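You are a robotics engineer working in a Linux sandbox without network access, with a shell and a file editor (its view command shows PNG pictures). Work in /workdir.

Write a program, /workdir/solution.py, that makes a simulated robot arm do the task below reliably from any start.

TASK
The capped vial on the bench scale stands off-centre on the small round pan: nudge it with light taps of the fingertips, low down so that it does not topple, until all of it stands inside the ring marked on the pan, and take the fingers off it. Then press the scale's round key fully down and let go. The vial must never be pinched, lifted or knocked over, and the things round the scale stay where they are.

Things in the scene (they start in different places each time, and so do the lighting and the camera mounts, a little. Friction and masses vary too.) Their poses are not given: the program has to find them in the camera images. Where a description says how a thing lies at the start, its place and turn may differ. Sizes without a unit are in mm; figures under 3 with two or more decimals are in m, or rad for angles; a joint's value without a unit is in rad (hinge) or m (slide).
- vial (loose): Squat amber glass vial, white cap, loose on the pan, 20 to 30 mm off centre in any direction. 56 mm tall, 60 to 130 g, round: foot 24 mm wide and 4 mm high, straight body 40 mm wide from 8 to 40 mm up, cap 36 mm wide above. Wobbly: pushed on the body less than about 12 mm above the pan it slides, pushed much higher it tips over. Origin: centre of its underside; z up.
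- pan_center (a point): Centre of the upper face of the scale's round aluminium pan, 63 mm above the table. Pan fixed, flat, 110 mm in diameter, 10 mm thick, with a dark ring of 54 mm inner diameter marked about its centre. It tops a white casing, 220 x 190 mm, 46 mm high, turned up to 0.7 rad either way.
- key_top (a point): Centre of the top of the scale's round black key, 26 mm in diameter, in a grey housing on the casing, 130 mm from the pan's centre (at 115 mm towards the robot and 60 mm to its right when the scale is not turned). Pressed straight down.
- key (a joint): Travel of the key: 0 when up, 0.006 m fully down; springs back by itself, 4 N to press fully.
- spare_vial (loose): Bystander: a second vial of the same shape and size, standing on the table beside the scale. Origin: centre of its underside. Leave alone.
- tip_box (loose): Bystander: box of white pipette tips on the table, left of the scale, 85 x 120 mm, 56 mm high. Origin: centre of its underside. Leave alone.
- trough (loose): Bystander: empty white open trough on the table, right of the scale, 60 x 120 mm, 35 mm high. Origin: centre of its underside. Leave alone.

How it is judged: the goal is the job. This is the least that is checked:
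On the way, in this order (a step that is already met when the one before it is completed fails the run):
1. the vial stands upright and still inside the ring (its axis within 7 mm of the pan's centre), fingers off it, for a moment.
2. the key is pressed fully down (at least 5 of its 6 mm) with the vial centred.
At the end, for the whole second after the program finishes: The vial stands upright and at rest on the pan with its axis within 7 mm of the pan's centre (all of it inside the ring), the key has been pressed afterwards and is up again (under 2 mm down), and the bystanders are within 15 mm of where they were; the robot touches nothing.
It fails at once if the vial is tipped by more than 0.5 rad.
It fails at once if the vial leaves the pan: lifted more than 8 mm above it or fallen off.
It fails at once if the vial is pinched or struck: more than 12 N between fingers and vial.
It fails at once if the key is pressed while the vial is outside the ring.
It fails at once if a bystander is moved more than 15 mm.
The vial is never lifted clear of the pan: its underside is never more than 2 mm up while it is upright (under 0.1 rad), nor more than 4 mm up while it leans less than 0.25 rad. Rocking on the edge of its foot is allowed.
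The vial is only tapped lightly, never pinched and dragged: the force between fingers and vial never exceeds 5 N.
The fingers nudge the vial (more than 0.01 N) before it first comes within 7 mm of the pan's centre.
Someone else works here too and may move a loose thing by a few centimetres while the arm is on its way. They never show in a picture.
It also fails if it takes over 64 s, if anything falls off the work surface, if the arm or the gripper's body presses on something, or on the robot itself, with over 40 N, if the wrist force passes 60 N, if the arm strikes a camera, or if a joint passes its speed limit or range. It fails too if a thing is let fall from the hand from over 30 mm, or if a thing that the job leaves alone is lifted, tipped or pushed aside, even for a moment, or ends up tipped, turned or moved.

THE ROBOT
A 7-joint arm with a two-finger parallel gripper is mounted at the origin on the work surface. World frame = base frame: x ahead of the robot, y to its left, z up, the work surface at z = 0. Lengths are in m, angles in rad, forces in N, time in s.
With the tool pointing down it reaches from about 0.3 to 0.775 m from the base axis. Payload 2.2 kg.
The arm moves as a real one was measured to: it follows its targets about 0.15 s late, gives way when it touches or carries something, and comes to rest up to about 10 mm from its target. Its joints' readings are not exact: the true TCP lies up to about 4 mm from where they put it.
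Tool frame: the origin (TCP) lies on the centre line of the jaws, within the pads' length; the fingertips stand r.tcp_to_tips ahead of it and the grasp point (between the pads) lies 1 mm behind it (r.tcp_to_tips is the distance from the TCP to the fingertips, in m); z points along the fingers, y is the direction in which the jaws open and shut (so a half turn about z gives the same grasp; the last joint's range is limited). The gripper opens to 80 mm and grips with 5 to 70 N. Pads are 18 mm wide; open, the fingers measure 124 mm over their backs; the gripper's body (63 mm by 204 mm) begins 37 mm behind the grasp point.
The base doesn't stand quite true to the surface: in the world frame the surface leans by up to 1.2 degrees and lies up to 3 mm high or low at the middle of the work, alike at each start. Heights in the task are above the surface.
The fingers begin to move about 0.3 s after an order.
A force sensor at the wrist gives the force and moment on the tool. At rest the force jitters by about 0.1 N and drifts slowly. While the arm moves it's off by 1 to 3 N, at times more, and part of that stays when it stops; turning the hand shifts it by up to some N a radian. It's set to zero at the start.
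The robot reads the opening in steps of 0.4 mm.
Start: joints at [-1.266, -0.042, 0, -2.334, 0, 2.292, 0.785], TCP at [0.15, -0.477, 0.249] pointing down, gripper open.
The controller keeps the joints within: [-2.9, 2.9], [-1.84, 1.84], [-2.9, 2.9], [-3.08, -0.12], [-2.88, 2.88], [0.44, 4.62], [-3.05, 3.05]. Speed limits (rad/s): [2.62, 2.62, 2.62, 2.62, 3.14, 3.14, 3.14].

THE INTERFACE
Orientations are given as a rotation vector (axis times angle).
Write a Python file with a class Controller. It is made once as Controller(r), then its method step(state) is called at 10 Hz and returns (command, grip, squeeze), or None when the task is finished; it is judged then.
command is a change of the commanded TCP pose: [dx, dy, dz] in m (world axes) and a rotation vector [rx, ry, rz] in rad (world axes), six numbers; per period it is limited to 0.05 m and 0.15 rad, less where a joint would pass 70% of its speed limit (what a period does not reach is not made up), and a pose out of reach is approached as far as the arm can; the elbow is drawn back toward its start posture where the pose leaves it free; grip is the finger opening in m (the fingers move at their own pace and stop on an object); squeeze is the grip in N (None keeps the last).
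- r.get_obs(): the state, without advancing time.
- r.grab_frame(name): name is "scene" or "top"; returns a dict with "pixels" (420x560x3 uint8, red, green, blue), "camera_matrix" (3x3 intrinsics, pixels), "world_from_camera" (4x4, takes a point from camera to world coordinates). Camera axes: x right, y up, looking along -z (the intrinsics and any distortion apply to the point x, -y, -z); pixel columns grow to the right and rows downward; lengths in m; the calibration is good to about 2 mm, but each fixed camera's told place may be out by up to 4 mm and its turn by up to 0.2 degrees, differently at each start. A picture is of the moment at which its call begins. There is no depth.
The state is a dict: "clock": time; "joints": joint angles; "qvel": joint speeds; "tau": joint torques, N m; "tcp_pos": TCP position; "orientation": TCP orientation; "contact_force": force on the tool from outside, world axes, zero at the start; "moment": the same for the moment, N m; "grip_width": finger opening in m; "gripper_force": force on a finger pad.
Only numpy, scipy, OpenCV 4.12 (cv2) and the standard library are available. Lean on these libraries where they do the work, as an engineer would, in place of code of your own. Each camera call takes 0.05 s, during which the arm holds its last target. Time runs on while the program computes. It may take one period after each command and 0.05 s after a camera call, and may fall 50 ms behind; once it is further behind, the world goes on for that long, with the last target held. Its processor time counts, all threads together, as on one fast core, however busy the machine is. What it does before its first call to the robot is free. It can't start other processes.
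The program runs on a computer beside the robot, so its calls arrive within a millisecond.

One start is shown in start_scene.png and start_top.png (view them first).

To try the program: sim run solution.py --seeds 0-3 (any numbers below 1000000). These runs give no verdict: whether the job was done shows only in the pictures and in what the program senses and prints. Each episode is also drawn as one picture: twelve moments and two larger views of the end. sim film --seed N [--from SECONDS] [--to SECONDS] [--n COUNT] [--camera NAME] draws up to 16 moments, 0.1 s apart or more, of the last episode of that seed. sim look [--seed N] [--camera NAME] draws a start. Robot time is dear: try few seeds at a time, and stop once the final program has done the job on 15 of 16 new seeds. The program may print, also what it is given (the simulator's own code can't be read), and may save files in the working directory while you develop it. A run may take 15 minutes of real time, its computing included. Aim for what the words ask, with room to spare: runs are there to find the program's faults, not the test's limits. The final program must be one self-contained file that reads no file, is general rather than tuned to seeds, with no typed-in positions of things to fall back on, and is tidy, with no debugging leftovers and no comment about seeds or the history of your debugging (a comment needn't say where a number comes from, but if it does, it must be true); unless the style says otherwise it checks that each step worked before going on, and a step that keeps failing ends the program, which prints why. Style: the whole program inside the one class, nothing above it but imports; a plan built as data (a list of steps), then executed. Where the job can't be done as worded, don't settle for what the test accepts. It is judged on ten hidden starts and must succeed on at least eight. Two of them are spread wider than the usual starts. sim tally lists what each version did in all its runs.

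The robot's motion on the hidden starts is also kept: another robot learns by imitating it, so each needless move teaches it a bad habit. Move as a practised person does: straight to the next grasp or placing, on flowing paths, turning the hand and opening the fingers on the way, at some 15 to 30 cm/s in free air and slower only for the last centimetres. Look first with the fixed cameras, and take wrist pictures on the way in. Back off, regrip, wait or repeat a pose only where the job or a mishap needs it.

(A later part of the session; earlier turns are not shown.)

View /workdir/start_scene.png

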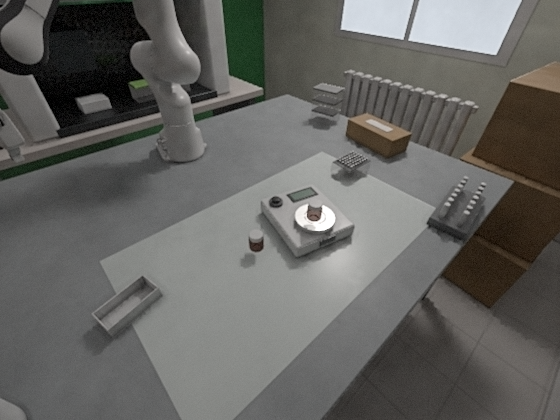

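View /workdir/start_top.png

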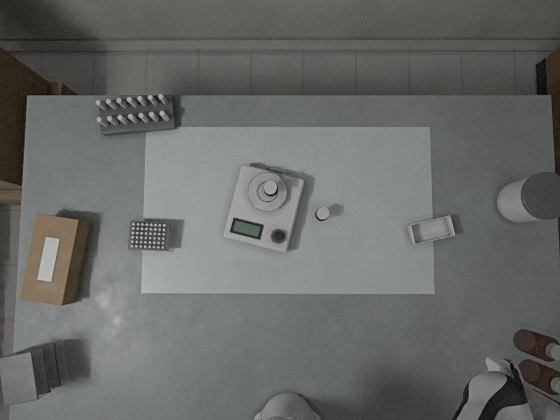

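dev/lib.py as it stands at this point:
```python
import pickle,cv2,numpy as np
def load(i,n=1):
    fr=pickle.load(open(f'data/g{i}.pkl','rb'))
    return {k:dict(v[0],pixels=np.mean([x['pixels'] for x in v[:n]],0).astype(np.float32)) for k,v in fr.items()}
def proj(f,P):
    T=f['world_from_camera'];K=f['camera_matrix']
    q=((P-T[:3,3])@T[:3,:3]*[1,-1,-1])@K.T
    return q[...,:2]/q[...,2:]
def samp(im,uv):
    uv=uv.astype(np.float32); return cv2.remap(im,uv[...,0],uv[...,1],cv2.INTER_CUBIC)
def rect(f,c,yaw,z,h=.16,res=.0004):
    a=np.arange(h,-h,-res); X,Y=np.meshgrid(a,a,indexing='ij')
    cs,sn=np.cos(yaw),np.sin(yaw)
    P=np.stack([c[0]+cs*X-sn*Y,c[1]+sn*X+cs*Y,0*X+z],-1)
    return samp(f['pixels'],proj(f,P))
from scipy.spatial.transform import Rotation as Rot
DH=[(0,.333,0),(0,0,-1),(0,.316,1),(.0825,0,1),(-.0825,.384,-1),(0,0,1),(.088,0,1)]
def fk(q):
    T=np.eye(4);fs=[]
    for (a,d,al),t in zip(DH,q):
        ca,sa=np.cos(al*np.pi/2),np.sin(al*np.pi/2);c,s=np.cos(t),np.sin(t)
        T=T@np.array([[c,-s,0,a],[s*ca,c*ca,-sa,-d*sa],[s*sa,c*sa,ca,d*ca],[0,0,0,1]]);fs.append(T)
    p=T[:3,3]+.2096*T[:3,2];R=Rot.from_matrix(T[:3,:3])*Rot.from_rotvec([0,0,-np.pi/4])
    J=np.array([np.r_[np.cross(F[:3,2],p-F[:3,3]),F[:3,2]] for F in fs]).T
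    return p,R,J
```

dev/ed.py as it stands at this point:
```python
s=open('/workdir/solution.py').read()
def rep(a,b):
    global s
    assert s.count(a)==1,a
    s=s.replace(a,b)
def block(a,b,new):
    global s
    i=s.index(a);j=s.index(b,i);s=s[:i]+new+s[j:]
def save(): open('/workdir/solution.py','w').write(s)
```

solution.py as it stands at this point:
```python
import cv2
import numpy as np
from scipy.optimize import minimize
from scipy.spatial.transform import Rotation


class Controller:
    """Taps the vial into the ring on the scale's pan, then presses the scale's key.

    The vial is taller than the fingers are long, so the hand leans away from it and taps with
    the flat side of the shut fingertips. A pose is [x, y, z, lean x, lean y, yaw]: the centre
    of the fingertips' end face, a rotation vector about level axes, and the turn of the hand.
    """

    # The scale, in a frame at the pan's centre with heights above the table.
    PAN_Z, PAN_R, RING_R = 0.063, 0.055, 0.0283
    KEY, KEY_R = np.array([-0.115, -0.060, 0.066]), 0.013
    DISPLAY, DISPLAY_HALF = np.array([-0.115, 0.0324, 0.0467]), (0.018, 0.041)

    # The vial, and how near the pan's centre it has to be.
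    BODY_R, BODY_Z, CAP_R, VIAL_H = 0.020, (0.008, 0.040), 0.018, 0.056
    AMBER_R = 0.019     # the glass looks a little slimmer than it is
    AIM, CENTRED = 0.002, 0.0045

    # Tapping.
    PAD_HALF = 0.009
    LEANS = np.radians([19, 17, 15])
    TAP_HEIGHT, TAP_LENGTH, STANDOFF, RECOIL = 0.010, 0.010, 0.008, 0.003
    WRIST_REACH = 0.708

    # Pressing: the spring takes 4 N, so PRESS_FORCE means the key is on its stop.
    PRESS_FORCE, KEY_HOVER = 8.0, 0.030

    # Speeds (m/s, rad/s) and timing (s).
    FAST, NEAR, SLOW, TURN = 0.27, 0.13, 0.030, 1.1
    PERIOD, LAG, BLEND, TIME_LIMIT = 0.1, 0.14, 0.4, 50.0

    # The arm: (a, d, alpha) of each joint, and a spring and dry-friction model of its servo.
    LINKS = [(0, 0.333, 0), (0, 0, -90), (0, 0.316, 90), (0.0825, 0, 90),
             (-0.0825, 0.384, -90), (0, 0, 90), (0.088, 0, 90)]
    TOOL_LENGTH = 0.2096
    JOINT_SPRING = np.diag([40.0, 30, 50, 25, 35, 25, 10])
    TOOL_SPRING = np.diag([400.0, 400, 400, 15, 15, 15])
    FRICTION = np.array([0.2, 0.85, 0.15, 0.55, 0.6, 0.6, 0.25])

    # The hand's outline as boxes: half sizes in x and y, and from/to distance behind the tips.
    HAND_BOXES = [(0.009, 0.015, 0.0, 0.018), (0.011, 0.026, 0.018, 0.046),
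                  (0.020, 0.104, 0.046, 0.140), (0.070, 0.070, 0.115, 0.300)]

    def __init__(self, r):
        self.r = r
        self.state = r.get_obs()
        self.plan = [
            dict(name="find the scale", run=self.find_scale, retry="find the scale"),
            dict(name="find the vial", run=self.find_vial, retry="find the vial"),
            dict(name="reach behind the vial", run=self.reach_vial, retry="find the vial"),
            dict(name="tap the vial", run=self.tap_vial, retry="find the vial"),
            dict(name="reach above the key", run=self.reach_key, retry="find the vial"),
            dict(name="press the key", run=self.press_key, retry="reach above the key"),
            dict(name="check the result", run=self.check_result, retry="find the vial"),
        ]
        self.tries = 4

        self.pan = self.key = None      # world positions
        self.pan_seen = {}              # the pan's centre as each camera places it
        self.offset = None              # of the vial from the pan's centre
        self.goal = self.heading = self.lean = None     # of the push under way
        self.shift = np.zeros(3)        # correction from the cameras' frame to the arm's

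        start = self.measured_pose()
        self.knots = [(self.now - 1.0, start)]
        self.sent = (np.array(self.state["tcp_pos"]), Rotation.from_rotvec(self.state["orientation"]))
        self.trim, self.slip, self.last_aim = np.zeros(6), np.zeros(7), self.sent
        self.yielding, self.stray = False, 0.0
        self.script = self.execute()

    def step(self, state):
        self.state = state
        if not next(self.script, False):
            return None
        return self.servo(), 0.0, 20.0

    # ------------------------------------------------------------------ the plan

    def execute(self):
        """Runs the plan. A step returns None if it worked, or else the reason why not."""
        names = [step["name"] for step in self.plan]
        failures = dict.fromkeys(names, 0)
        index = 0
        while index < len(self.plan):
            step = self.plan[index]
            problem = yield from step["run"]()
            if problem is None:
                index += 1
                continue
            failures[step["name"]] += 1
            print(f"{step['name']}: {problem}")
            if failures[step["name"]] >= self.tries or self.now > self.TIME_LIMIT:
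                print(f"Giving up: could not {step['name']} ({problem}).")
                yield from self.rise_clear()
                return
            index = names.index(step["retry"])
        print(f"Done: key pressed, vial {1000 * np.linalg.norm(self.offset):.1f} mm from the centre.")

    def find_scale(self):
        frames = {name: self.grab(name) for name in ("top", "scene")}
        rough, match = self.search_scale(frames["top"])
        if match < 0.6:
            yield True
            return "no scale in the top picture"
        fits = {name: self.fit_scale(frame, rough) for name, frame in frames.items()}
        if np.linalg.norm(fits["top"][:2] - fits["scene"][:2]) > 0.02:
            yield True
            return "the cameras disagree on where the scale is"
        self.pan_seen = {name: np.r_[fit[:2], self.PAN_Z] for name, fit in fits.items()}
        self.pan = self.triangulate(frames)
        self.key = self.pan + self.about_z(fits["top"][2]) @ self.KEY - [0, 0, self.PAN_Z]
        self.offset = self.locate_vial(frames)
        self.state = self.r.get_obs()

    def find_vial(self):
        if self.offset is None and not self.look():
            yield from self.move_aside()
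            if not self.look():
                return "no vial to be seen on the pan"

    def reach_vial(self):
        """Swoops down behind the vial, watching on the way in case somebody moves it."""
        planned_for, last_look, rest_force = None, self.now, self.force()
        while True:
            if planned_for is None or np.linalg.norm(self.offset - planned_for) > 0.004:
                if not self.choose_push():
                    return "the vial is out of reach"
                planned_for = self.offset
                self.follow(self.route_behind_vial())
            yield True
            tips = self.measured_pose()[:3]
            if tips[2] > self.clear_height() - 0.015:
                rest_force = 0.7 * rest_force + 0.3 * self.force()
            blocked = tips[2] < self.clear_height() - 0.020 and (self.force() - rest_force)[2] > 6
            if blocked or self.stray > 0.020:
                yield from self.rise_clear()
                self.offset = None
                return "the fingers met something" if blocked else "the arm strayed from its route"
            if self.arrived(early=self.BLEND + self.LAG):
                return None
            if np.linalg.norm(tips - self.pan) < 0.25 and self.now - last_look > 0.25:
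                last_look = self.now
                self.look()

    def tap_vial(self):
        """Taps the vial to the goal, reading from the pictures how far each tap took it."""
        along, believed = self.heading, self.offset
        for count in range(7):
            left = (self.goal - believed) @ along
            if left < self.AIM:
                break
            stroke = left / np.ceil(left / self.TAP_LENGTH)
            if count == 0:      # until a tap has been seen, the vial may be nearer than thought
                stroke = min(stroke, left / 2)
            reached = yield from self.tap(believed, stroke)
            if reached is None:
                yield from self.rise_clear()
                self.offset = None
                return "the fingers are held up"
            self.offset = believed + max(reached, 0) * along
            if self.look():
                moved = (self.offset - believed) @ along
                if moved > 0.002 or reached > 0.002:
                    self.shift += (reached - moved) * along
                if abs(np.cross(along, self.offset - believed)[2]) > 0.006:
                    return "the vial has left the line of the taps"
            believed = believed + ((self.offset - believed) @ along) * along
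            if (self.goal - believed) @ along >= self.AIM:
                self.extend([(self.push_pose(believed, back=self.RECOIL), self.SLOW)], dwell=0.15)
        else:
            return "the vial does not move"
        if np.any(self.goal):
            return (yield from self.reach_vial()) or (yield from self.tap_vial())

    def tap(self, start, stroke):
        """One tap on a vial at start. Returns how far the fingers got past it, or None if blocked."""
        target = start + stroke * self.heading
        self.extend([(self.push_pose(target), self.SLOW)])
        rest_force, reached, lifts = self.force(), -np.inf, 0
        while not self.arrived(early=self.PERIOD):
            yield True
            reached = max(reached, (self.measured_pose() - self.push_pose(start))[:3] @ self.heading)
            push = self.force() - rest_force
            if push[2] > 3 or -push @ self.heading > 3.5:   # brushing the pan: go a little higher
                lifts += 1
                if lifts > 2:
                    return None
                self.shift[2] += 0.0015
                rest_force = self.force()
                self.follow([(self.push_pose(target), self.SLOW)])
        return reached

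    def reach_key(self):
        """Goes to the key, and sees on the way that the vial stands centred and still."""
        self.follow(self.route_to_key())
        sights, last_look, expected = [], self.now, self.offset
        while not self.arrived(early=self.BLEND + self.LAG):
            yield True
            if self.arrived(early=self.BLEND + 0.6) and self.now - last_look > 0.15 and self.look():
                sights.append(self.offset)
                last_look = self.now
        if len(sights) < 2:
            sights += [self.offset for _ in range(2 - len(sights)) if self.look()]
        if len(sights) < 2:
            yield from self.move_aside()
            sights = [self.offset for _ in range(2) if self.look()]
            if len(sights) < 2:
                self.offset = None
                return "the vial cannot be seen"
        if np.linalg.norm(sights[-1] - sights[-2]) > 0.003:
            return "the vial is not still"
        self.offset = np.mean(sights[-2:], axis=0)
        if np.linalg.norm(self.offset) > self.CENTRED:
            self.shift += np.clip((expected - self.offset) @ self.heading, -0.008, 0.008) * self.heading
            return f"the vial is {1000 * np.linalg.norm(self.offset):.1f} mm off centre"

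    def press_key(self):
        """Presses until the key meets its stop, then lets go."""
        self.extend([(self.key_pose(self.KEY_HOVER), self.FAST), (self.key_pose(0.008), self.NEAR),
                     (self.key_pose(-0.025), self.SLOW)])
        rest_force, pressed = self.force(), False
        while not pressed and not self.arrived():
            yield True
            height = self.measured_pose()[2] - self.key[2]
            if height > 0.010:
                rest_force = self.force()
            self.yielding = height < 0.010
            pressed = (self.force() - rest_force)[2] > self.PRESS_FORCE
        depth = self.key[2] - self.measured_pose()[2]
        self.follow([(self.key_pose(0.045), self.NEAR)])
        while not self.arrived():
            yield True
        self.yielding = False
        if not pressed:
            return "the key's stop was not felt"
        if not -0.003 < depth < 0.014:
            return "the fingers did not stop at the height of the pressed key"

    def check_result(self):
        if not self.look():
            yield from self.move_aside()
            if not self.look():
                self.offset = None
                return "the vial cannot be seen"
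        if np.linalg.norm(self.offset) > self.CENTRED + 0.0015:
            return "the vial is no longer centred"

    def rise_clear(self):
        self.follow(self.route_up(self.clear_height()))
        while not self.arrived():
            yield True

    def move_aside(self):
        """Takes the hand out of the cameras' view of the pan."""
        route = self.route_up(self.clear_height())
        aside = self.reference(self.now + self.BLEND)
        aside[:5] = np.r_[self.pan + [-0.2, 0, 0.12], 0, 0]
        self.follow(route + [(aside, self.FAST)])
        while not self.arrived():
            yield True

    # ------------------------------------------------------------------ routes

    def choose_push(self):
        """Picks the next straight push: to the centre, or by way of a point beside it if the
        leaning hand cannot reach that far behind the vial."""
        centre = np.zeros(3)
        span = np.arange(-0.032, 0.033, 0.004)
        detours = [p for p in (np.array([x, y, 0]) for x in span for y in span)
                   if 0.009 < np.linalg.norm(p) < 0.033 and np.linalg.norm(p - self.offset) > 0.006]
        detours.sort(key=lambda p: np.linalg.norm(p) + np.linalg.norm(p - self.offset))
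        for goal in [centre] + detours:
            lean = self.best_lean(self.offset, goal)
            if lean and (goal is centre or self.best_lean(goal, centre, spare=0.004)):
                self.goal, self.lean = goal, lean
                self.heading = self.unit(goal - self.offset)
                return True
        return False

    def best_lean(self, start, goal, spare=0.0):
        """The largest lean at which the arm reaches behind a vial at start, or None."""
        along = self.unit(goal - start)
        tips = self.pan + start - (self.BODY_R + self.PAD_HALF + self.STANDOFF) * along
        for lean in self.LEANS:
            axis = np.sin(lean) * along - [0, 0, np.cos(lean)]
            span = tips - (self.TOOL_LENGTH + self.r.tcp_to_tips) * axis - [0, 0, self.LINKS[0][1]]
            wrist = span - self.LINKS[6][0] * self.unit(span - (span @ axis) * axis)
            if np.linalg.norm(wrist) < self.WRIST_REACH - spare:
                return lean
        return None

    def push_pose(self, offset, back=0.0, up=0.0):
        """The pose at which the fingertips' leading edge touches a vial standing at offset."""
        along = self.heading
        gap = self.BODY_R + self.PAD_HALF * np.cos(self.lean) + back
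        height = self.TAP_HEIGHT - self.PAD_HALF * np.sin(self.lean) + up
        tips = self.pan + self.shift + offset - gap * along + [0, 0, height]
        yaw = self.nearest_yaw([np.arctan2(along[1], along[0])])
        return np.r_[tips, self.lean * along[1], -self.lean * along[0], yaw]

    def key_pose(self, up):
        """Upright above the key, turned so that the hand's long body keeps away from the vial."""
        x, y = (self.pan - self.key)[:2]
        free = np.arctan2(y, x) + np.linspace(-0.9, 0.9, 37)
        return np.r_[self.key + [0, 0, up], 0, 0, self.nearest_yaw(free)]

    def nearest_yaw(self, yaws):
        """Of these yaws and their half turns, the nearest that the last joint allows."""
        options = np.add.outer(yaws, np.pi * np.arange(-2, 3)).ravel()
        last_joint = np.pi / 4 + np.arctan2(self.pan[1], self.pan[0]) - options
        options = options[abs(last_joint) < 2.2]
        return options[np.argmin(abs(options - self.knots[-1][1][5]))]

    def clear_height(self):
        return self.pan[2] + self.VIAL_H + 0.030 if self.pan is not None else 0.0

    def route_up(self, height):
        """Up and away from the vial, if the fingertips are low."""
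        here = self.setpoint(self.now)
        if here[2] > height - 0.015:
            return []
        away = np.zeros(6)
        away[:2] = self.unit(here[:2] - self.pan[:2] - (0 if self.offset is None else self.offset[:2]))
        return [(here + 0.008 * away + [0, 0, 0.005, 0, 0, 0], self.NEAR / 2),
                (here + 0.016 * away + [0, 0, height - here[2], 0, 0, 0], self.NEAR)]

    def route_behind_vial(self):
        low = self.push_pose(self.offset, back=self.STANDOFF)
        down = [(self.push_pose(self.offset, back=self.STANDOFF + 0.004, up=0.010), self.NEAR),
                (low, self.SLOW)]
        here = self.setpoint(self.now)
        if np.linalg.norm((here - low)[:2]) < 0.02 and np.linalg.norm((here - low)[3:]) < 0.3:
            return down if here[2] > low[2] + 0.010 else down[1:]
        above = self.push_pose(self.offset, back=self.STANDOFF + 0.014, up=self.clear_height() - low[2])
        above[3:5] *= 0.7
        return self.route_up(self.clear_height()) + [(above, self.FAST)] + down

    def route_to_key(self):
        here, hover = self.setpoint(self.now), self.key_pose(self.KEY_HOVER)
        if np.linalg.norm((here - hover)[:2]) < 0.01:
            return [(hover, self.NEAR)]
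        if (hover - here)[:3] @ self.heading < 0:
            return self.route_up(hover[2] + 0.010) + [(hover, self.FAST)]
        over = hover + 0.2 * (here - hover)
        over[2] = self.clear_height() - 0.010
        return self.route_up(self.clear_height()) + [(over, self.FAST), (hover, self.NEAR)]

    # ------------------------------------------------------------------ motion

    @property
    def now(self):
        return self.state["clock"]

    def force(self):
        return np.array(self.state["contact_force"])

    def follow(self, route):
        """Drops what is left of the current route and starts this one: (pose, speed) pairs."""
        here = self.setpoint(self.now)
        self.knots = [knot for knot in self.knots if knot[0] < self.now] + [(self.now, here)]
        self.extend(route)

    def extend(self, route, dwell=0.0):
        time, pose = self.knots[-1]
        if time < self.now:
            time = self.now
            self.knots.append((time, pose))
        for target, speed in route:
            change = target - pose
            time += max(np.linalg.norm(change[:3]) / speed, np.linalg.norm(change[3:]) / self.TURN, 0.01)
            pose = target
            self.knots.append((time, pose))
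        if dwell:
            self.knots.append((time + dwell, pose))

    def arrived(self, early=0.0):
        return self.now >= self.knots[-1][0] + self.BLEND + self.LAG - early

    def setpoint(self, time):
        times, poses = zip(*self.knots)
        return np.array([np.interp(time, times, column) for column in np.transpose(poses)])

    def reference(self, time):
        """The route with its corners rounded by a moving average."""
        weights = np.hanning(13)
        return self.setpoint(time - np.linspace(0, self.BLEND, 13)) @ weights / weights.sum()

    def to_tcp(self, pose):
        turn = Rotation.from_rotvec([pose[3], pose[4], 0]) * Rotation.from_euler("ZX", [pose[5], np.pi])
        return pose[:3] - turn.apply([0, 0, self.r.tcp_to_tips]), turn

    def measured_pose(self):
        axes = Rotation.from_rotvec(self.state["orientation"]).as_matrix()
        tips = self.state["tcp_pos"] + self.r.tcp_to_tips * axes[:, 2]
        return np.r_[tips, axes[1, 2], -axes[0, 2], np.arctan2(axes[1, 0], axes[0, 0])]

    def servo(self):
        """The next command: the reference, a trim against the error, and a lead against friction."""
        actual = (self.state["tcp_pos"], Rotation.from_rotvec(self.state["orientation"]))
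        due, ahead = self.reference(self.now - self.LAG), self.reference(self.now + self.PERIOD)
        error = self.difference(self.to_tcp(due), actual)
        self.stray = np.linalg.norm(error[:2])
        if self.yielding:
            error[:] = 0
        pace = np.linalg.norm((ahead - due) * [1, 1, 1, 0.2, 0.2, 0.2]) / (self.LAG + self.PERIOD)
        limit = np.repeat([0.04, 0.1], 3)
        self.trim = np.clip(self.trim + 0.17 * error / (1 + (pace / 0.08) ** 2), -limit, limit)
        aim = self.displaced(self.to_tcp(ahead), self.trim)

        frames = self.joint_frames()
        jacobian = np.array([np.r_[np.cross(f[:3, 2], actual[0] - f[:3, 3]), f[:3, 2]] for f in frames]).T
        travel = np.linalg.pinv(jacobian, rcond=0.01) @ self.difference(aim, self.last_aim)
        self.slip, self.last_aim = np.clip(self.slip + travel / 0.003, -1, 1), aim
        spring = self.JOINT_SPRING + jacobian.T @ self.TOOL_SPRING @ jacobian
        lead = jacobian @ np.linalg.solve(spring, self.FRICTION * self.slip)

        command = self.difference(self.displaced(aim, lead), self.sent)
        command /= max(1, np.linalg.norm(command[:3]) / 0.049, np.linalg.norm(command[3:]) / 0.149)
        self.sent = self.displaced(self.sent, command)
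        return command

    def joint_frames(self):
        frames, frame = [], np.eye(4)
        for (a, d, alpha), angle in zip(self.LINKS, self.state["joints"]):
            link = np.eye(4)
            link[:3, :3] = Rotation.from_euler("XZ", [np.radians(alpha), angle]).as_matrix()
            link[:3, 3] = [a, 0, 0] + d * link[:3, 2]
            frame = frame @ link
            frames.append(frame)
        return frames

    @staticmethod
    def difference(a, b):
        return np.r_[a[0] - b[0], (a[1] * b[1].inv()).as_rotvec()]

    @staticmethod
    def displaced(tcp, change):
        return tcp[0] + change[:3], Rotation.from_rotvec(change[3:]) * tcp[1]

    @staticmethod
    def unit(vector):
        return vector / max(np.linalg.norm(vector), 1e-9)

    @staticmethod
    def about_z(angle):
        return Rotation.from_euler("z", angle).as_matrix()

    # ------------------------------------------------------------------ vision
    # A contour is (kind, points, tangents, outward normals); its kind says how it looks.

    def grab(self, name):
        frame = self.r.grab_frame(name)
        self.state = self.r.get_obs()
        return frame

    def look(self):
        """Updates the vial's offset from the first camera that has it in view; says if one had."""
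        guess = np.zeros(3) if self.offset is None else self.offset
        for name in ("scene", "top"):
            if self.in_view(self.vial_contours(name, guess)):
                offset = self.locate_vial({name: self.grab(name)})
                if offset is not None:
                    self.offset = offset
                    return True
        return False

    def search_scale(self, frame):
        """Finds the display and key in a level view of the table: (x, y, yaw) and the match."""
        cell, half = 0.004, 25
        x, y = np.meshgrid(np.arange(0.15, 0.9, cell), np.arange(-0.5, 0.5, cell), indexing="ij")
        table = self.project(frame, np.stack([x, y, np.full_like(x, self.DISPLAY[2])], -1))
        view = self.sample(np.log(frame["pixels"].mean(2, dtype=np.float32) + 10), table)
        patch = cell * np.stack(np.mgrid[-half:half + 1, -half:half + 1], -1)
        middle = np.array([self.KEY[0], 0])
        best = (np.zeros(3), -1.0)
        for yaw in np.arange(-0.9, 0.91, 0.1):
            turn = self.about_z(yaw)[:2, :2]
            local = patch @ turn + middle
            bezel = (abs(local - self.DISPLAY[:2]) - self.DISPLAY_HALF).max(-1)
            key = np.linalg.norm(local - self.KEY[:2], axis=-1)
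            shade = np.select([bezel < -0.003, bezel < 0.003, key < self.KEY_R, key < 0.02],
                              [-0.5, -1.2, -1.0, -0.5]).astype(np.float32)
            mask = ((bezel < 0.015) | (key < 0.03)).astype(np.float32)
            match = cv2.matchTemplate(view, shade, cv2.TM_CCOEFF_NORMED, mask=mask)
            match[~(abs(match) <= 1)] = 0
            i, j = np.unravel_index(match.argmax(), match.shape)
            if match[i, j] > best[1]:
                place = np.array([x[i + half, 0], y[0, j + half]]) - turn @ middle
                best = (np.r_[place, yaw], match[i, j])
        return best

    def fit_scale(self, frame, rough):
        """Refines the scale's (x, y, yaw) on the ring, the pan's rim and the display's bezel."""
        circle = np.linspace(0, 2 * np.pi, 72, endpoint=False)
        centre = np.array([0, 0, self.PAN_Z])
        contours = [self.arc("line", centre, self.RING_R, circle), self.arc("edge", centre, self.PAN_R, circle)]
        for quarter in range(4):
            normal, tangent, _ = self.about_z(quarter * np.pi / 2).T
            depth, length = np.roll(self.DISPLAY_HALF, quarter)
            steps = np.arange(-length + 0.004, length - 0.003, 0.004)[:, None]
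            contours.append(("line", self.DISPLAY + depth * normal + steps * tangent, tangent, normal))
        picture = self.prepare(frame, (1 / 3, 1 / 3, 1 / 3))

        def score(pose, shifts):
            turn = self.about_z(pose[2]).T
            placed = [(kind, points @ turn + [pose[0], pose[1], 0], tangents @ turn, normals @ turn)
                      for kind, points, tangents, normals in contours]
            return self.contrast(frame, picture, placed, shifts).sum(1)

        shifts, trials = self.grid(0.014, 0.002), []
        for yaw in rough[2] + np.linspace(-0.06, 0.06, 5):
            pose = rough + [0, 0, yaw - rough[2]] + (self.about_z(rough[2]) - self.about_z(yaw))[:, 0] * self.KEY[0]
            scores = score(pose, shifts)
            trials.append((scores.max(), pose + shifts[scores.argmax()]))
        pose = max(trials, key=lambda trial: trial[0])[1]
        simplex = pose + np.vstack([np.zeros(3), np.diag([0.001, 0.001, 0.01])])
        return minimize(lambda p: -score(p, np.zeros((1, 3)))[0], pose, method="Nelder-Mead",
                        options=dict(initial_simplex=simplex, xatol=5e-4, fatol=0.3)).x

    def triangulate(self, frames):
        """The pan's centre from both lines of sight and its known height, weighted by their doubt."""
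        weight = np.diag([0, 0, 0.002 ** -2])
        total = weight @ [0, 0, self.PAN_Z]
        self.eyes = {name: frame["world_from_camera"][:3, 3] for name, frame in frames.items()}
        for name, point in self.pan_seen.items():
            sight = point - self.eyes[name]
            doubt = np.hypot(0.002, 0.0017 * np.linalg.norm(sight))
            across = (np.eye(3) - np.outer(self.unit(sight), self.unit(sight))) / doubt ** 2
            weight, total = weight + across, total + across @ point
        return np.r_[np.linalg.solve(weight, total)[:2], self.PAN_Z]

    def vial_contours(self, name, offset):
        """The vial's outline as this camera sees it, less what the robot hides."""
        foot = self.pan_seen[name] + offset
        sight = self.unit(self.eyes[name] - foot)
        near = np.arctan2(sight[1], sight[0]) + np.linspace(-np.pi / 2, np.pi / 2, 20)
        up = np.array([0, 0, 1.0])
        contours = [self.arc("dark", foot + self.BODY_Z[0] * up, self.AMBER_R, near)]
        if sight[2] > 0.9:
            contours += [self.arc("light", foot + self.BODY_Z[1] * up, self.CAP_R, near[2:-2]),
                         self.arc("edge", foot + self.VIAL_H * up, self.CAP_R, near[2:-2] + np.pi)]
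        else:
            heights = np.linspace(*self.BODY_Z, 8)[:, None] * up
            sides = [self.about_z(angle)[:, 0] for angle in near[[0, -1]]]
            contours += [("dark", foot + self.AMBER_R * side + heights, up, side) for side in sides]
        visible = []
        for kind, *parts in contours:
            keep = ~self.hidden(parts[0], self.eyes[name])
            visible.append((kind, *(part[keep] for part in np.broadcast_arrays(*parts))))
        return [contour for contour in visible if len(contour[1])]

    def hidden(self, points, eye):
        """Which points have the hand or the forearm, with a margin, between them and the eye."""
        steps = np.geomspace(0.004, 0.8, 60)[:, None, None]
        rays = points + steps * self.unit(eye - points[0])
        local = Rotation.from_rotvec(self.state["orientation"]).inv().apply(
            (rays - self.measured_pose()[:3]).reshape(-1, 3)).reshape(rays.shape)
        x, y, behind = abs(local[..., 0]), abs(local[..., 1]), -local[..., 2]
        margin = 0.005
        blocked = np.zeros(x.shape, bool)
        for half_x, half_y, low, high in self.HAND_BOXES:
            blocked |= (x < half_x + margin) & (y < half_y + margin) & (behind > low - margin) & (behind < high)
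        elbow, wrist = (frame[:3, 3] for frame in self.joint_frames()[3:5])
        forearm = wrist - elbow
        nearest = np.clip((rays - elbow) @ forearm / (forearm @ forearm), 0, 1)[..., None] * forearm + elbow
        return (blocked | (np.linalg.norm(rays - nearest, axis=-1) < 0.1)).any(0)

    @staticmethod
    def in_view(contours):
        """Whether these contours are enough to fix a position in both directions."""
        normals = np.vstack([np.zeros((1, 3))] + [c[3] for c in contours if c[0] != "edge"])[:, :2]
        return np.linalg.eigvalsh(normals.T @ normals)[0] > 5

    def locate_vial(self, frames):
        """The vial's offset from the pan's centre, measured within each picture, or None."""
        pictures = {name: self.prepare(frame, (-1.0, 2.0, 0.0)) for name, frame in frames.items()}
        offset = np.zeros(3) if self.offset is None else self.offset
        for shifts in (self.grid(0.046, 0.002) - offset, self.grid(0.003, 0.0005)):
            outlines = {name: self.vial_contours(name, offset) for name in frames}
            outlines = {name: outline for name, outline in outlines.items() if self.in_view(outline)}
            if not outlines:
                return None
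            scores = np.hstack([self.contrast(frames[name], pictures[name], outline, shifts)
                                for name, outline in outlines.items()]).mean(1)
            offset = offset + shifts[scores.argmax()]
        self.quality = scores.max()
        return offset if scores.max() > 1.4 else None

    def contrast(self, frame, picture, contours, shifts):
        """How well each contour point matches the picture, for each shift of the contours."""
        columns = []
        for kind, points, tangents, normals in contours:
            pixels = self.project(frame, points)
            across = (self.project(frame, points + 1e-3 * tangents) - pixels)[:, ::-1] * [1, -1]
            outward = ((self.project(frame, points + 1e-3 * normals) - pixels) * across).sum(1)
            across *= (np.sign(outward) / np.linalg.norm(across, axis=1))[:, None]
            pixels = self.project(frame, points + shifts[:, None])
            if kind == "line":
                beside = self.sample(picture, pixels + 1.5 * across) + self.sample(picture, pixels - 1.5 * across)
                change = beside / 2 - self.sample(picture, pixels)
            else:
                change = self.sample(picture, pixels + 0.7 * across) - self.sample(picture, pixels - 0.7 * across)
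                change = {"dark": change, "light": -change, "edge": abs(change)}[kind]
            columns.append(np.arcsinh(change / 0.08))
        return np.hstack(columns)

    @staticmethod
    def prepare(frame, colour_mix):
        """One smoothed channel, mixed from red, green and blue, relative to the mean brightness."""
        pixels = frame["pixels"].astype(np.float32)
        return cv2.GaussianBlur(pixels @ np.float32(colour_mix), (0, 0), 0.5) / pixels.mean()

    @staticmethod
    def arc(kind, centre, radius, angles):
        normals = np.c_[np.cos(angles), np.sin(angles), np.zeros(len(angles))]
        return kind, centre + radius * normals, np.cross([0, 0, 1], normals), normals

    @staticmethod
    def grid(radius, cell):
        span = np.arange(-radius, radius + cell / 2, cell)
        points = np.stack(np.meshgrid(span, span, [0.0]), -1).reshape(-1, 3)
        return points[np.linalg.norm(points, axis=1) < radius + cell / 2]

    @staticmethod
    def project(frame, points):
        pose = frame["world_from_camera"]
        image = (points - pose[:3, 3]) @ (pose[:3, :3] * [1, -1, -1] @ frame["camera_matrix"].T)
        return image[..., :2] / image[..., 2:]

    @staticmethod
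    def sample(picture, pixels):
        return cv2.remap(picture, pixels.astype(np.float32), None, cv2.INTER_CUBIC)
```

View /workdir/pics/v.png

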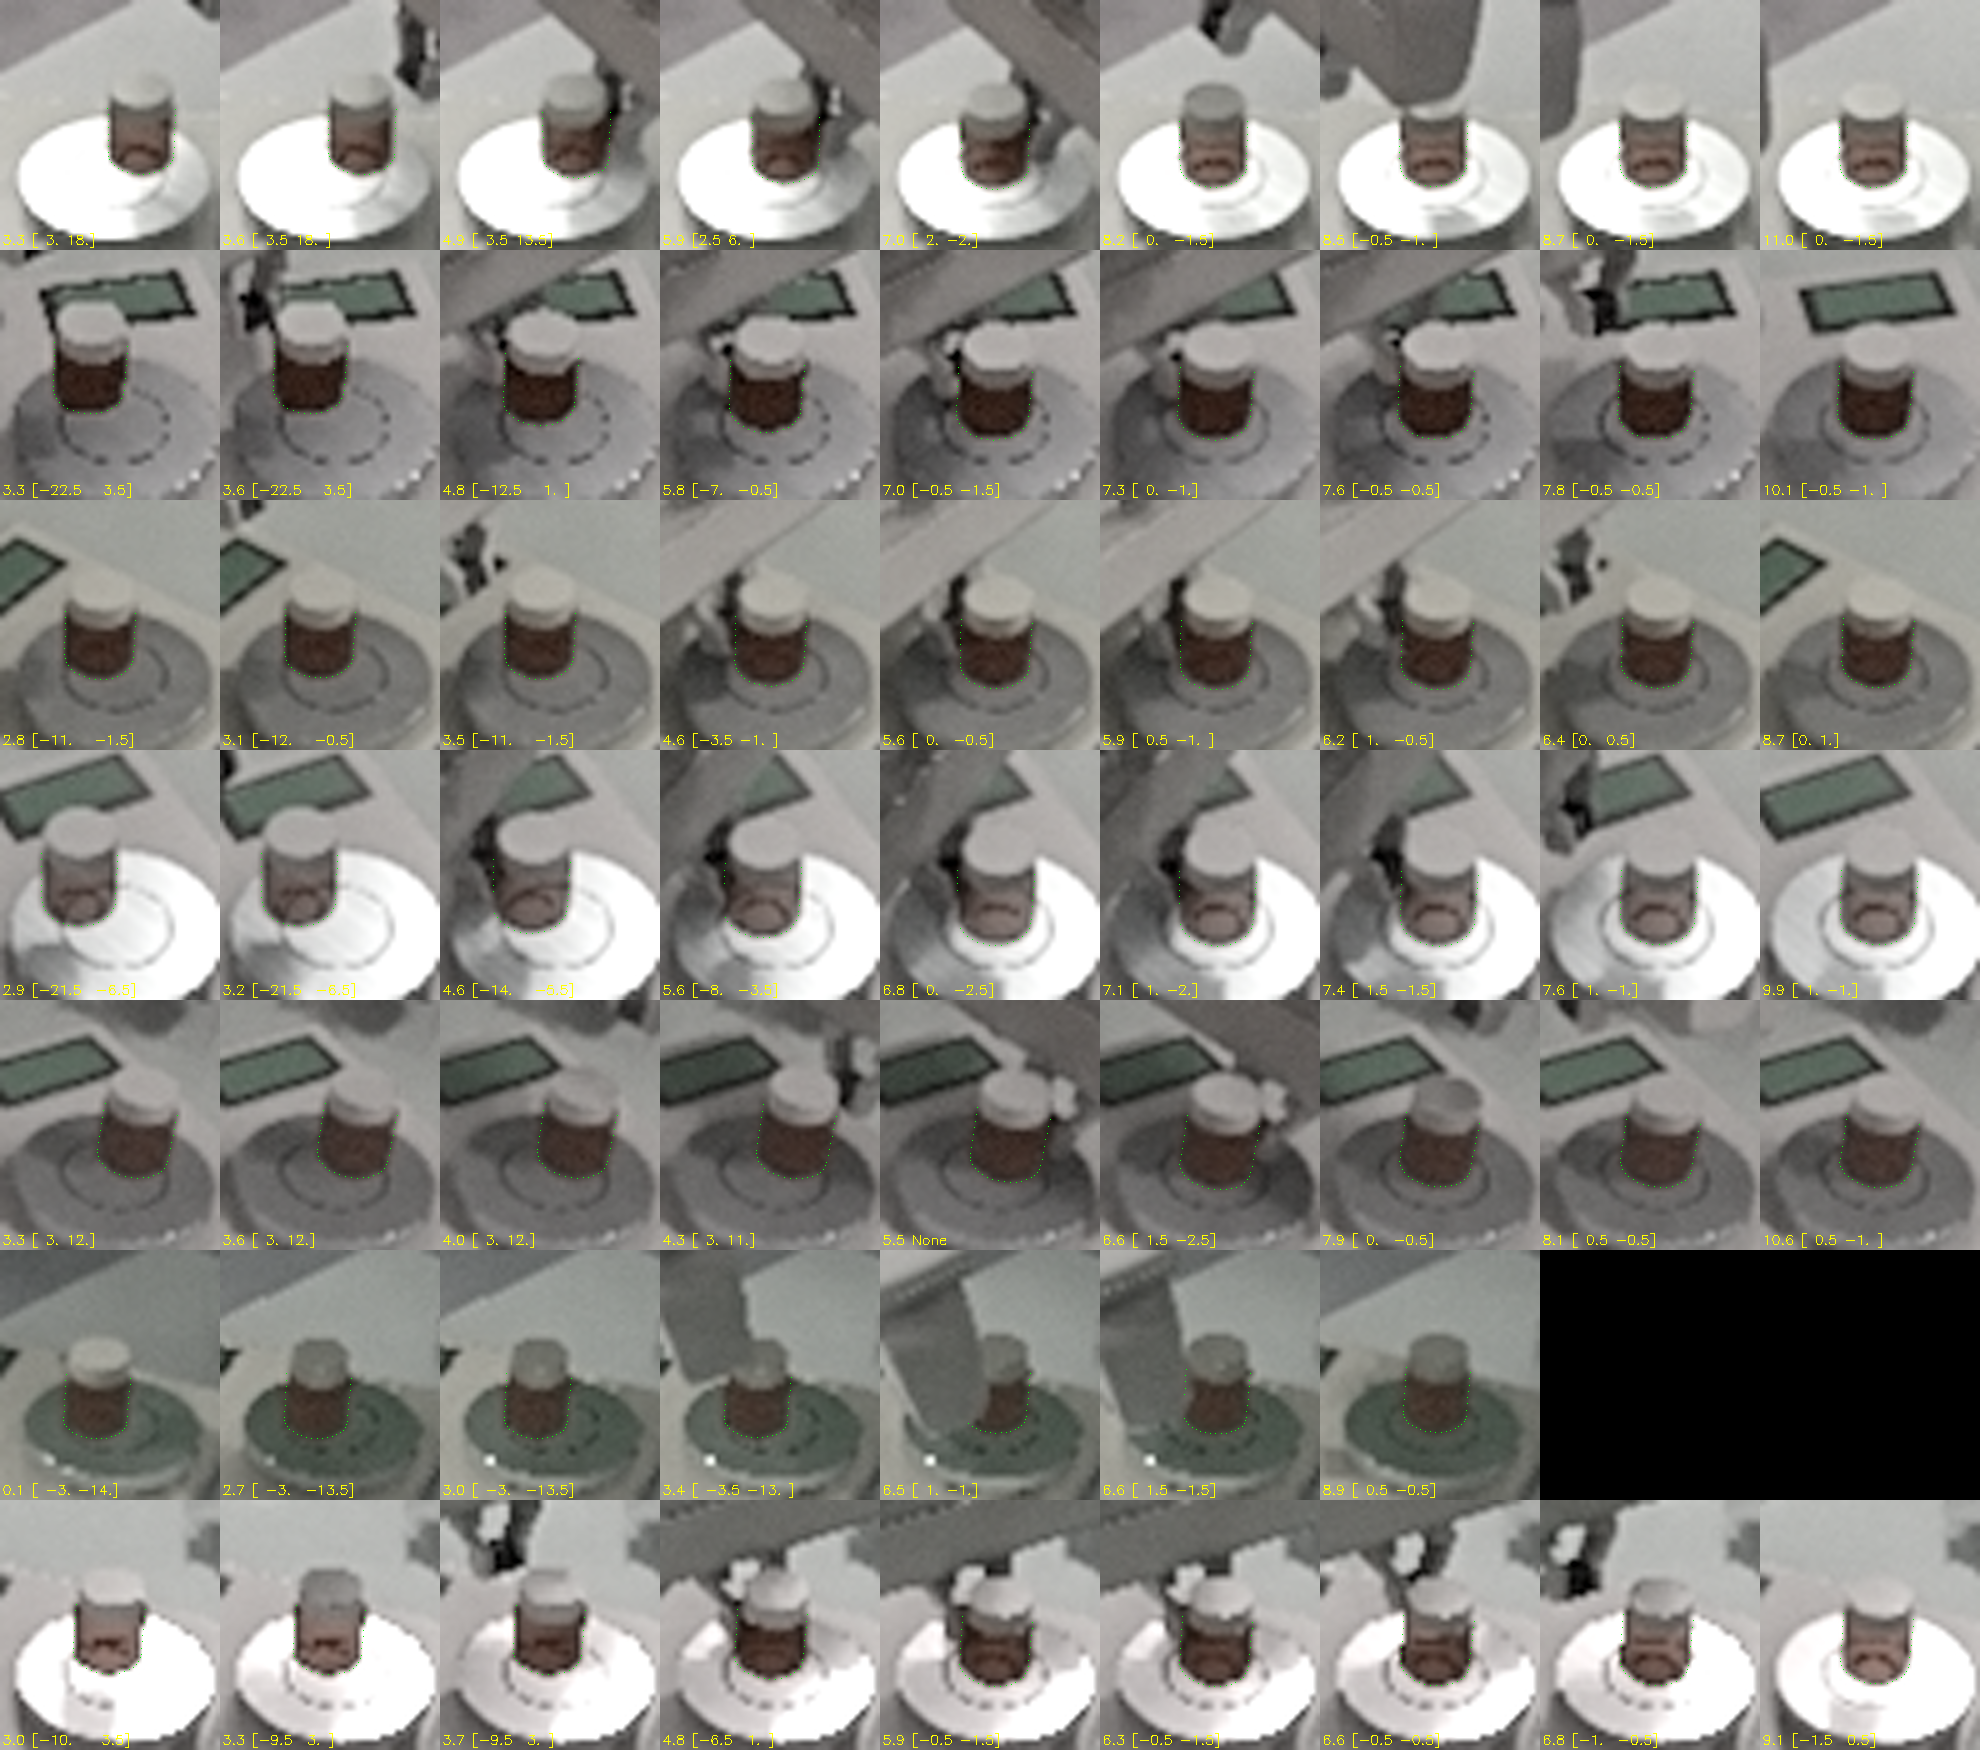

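```bash
cd /workdir; cat > dev/mix.py <<'E'
import sys,glob;sys.path.insert(0,'/workdir')
from lib import *
from solution import Controller
np.set_printoptions(precision=1,suppress=True,linewidth=200)
for mix in [(-1,2,0),(-2,3,0),(-3,4,0),(-3,2,2),(-5,6,0)]:
  errs=[];qs=[];dv=[]
  for fn in sorted(glob.glob('data/r*.pkl')):
    d=pickle.load(open(fn,'rb'));R=[]
    for n,f,st in d['fr']:
        c=Controller.__new__(Controller);c.r=type('R',(),{'tcp_to_tips':.008});c.state=st;c.pan_seen=d['seen'];c.eyes=d['eyes']
        c.prepare=lambda fr,m:Controller.prepare(fr,mix)
        l=[l for l in d['log'] if l['clock']<=st['clock']+.01][-1];c.offset=l['offset'];c.quality=0
        o=c.locate_vial({n:f});qs.append(c.quality);R.append((l['cur'],n,o))
    taps=[r[2] for r in R if r[0].startswith('tap') and r[2] is not None]; fin=[r[2] for r in R if r[0].startswith(('press','check','probe'))or r is R[-1]]
    if taps and fin[-1] is not None: errs.append(np.linalg.norm(taps[-1]-fin[-1])*1000)
    dv.append(np.linalg.norm(R[0][2]-R[1][2])*1000)
  print(mix,np.array(errs),np.array(dv),np.sort(qs)[:5])
E
python3 dev/mix.py; sim look --seed 20 --camera top; ls pics; python3 -c "
import cv2,glob
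for f in glob.glob('pics/look*'):print(f,cv2.imread(f).shape)"; sim tally
```

```text
(-1, 2, 0) [7.9 4.  5.  2.7 9.3 6.5] [2.1 2.8 1.1 1.1 0.5 0.7 1.6 1.1 0.7 0.7] [0.9 1.  1.2 1.4 1.7]
(-2, 3, 0) [7.9 4.  5.  2.7 9.3 6.5 6. ] [2.  2.8 1.1 1.1 0.5 1.  1.6 1.1 0.7 0.7] [0.9 1.  1.4 1.6 1.9]
(-3, 4, 0) [7.9 4.  5.  2.7 9.3 6.5 6. ] [2.  2.8 1.1 1.4 1.  1.  1.6 1.1 0.7 0.7] [0.9 1.  1.6 1.7 2. ]
(-3, 2, 2) [7.9 4.  5.  2.7 9.3 6.5 6. ] [2.  2.8 1.1 1.4 1.  1.  1.6 1.1 0.7 0.7] [0.9 1.  1.7 1.8 2. ]
(-5, 6, 0) [7.9 4.  5.  2.7 9.3 6.5 5.9] [2.  2.8 1.1 0.7 1.  1.  1.6 1.1 0.7 0.7] [0.9 1.  1.8 2.  2. ]
picture: /workdir/pics/look_2.png
film_11_7.png
film_13_0.png
film_13_1.png
film_16_1.png
film_16_2.png
film_16_3.png
film_22_4.png
film_22_5.png
film_22_6.png
film_22_7.png
film_22_8.png
film_22_9.png
look_2.png
v.png
pics/look_2.png (420, 560, 3)
version 1, dev/grab.py: 2 runs, on seeds 0-1; peak wrist force 0 N, highest fall 0 mm, largest shift of a thing to be left alone 0 mm
version 2, dev/grab.py: 8 runs, on seeds 2-9; peak wrist force 0 N, highest fall 0 mm, largest shift of a thing to be left alone 0 mm
version 3, dev/e1.py: 1 runs, on seeds 7; peak wrist force 1 N, highest fall 0 mm, largest shift of a thing to be left alone 0 mm
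version 4, dev/run.py: 2 runs, on seeds 0-1; peak wrist force 32 N, highest fall 2 mm, largest shift of a thing to be left alone 0 mm
version 5, dev/run.py: 3 runs, on seeds 1-3; peak wrist force 18 N, highest fall 0 mm, largest shift of a thing to be left alone 0 mm
version 6, dev/run.py: 6 runs, on seeds 4-9; peak wrist force 20 N, highest fall 0 mm, largest shift of a thing to be left alone 0 mm
The program as it stands hasn't run.
```

```bash
cd /workdir/dev; python3 - <<'E'
from ed import *
rep("RECOIL = 0.010, 0.010, 0.008, 0.003","RECOIL = 0.0095, 0.010, 0.008, 0.004")
rep("self.SLOW)], dwell=0.15)","self.SLOW)], dwell=0.2)")
rep("[0.2, 0.85, 0.15,","[0.2, 1.0, 0.15,")
rep("0.4, 50.0","0.4, 52.0")
rep('''run=self.tap_vial, retry="find the vial"),''','''run=self.tap_vial, retry="find the vial",
                 retry_also_if=lambda: np.any(self.goal)),   # that was the first leg of a detour''')
block("        while index < len(self.plan):","        print(f\"Done",'''        while index < len(self.plan):
            step = self.plan[index]
            problem = "out of time" if self.now > self.TIME_LIMIT else (yield from step["run"]())
            if problem:
                failures[step["name"]] += 1
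                print(f"{step['name']}: {problem}")
                if failures[step["name"]] >= self.TRIES:
                    print(f"Giving up: could not {step['name']} ({problem}).")
                    yield from self.rise_clear()
                    return
            if self.now > self.TIME_LIMIT and problem:
                continue
            again = problem or step.get("retry_also_if", bool)()
            index = names.index(step["retry"]) if again else index + 1
''')
block("        while index < len(self.plan):","        print(f\"Done",'''        while index < len(self.plan):
            step = self.plan[index]
            late = self.now > self.TIME_LIMIT
            problem = "out of time" if late else (yield from step["run"]())
            if problem:
                failures[step["name"]] += 1
                print(f"{step['name']}: {problem}")
                if late or failures[step["name"]] >= self.TRIES:
                    print(f"Giving up: could not {step['name']}.")
                    yield from self.rise_clear()
                    return
            go_back = problem or ("again_if" in step and step["again_if"]())
            index = names.index(step["back_to"]) if go_back else index + 1
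''')
import ed
ed.s=ed.s.replace('retry="','back_to="').replace("retry_also_if","again_if")
rep("        self.tries = 4\n","")
rep("    # The arm: (a, d","    TRIES = 4\n\n    # The arm: (a, d")
rep("52.0\n\n    TRIES","52.0\n    TRIES")
rep('''        if np.any(self.goal):
            return (yield from self.reach_vial()) or (yield from self.tap_vial())
''','')
block("        self.pan = self.triangulate(frames)","    def find_vial",'''        self.eyes = {name: frame["world_from_camera"][:3, 3] for name, frame in frames.items()}
        top, scene = (self.locate_vial(name, frames[name]) for name in ("top", "scene"))
        if top is not None and scene is not None and np.linalg.norm(top - scene) < 0.005:
            self.offset = 0.7 * top + 0.3 * scene
            self.pan_seen["scene"] += scene - self.offset   # the ring is plainer from above
        self.pan = self.triangulate()
        self.key = self.pan + self.about_z(fits["top"][2]) @ self.KEY - [0, 0, self.PAN_Z]
        self.state = self.r.get_obs()

''')
rep("def triangulate(self, frames)","def triangulate(self)")
rep('''        self.eyes = {name: frame["world_from_camera"][:3, 3] for name, frame in frames.items()}
        for name, point''','''        for name, point''')
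rep("        self.offset = None              # of","        self.eyes = {}                  # where each camera is\n        self.offset = None              # of")
rep("self.locate_vial({name: self.grab(name)})","self.locate_vial(name, self.grab(name))")
block("    def locate_vial","    def contrast",'''    def locate_vial(self, name, frame):
        """The vial's offset from the pan's centre, both as this camera sees them, or None."""
        picture = self.prepare(frame, (-3.0, 4.0, 0.0))     # amber comes out dark
        offset = np.zeros(3) if self.offset is None else self.offset
        for shifts in (self.grid(0.046, 0.002) - offset, self.grid(0.003, 0.0005)):
            contours = self.vial_contours(name, offset)
            if not self.in_view(contours):
                return None
            scores = self.contrast(frame, picture, contours, shifts).mean(1)
            offset = offset + shifts[scores.argmax()]
        return offset if scores.max() > 1.25 else None

''')
block("    def reach_vial","    def tap_vial",'''    def reach_vial(self):
        """Swoops down behind the vial, watching on the way in case somebody moves it."""
        planned_for, last_look, rest_force = None, self.now, self.force()
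        while True:
            if planned_for is None or np.linalg.norm(self.offset - planned_for) > 0.004:
                if not self.choose_push():
                    return "the vial is out of reach"
                planned_for = self.offset
                self.follow(self.route_behind_vial())
            self.offset = planned_for
            if self.arrived(early=self.BLEND + self.LAG):
                return None
            yield True
            tips = self.measured_pose()[:3]
            landing = tips[2] < self.clear_height() - 0.020 and self.arrived(early=self.BLEND + 1.0)
            if not landing:
                rest_force = 0.7 * rest_force + 0.3 * self.force()
            blocked = landing and (self.force() - rest_force)[2] > 6
            if blocked or self.stray > (0.015 if landing else 0.028):
                yield from self.rise_clear()
                self.offset = None
                return "the fingers met something" if blocked else "the arm strayed from its route"
            if np.linalg.norm(tips - self.pan) < 0.3 and self.now - last_look > 0.25:
                last_look = self.now
                self.look()

''')
rep("(self.key_pose(0.008), self.NEAR),\n                     (self.key_pose(-0.025), self.SLOW)])","(self.key_pose(0.008), self.NEAR / 1.5),\n                     (self.key_pose(-0.025), self.SLOW / 1.3)])")
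rep("return np.r_[self.key + [0, 0, up], 0, 0,","return np.r_[self.key + self.shift + [0, 0, up], 0, 0,")
rep("height = self.measured_pose()[2] - self.key[2]","height = self.measured_pose()[2] - self.key_pose(0)[2]")
rep("self.yielding = height < 0.010","self.yielding = height < 0.005")
rep("depth = self.key[2] - self.measured_pose()[2]","depth = self.key_pose(0)[2] - self.measured_pose()[2]")
save()
w=open('wrap.txt').read()
i=w.index("    def locate_vial");j=w.index("    def step")
w=w[:i]+'''    def contrast(s,*a):
        c=super().contrast(*a); s.quality=c.mean(1).max(); return c
    def locate_vial(s,n,f):
        s.quality=0
        o=super().locate_vial(n,f)
        s.looks.append('%.1f%s%s:%s q%.1f'%(s.now,s.cur[0]+s.cur[6],'' if n=='scene' else '(top)',None if o is None else '%.1f,%.1f'%tuple(o[:2]*1000),s.quality))
        return o
'''+w[j:]
w=w.replace("print('tag',tag,","print(' | '.join(s.looks)); print('shift',np.round(s.shift*1000,1),'tag',tag,")
w=w[:w.index("    def probe")]
open('wrap.txt','w').write(w)
E
cd ..; cat > dev/scan.py <<'E'
import sys,subprocess,os;sys.path.insert(0,'/workdir')
from lib import *
from solution import Controller
np.set_printoptions(precision=0,suppress=True)
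G=[load(i)['top'] for i in range(10)]
T=np.eye(4);T[:3,3]=np.mean([g['world_from_camera'][:3,3] for g in G],0);T[:3,:3]=Rot.from_matrix([g['world_from_camera'][:3,:3] for g in G]).mean().as_matrix()
for sd in range(int(sys.argv[1]),int(sys.argv[2])):
    p=subprocess.run(['sim','look','--seed',str(sd),'--camera','top'],capture_output=True,text=True).stdout.split()[-1]
    f=dict(G[0],world_from_camera=T,pixels=cv2.imread(p)[...,::-1].copy())
    c=Controller.__new__(Controller);c.hidden=lambda p,e:np.zeros(len(p),bool);c.offset=None
    r,m=c.search_scale(f);p=c.fit_scale(f,r);c.pan_seen={'top':np.r_[p[:2],.063]};c.eyes={'top':T[:3,3]}
    o=c.locate_vial('top',f);print(sd,round(m,2),p*1000,None if o is None else (o[:2]*1000,round(np.linalg.norm(o)*1000)))
E
python3 dev/scan.py 10 50
```

```text
10 0.84 [ 644.  -83. -508.] (array([11., -2.]), 11)
11 0.86 [ 640.   75. -636.] (array([ 4., 11.]), 11)
12 0.82 [ 669.   76. -454.] (array([-17.,   1.]), 17)
13 0.87 [ 646.  182. -317.] (array([7., 9.]), 11)
14 0.82 [ 554. -131.  493.] (array([ 5., 11.]), 12)
15 0.82 [ 661.  117. -647.] (array([ 13., -10.]), 16)
16 0.87 [ 569.   17. -174.] (array([10.,  3.]), 10)
17 0.87 [ 554. -118. -197.] (array([-10.,  10.]), 14)
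18 0.92 [ 623.   56. -608.] (array([-11.,  12.]), 16)
19 0.86 [ 597.    5. -602.] (array([21., -3.]), 21)
20 0.9 [546. 105.  30.] (array([-14.,  10.]), 17)
21 0.81 [ 633.   25. -545.] (array([-29.,  -8.]), 30)
22 0.85 [597.  -1. 234.] (array([  5., -15.]), 16)
23 0.89 [ 644.  104. -560.] (array([ 5., 12.]), 13)
24 0.91 [682. -16.  -1.] (array([10.,  9.]), 13)
25 0.79 [ 663. -208. -156.] (array([-16.,   4.]), 16)
26 0.85 [ 628. -120.  268.] (array([-12., -21.]), 25)
27 0.87 [ 723.   60. -262.] (array([7., 3.]), 8)
28 0.89 [ 558.  174. -653.] (array([ -1., -15.]), 15)
29 0.85 [ 596.  -80. -298.] (array([19.,  4.]), 19)
30 0.81 [506. -56. 165.] (array([11., 11.]), 15)
31 0.89 [525. -25. -63.] (array([-13.,   7.]), 15)
32 0.87 [ 619.  -88. -213.] (array([-3., 16.]), 16)
33 0.82 [ 643.   28. -356.] (array([-16.,   5.]), 17)
34 0.82 [584. -42. 193.] (array([-8.,  6.]), 10)
35 0.77 [697. -80. 660.] (array([  7., -12.]), 14)
36 0.79 [ 564.  -82. -141.] (array([ 2., 17.]), 17)
37 0.82 [539.  88. 314.] (array([-9., -5.]), 10)
38 0.86 [ 662. -104.  176.] (array([ -5., -15.]), 16)
39 0.87 [ 601.  -60. -263.] (array([ -7., -27.]), 29)
40 0.88 [ 549.   53. -587.] (array([ -4., -17.]), 18)
41 0.81 [659.   8. 472.] (array([  4., -18.]), 19)
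42 0.81 [548.  47. 254.] (array([ 6., 14.]), 15)
43 0.78 [ 676. -185.  477.] (array([-7.,  8.]), 10)
44 0.85 [635. -96. 693.] (array([ 3., 18.]), 18)
45 0.8 [ 525. -103.  450.] (array([-6., -8.]), 10)
46 0.81 [ 693. -191.  183.] (array([ 3., 10.]), 10)
47 0.87 [ 682.   99. -512.] (array([ 0., -9.]), 9)
48 0.8 [518. -52. 257.] (array([11., -0.]), 11)
49 0.85 [627.  93. 197.] (array([-12.,  10.]), 16)
```

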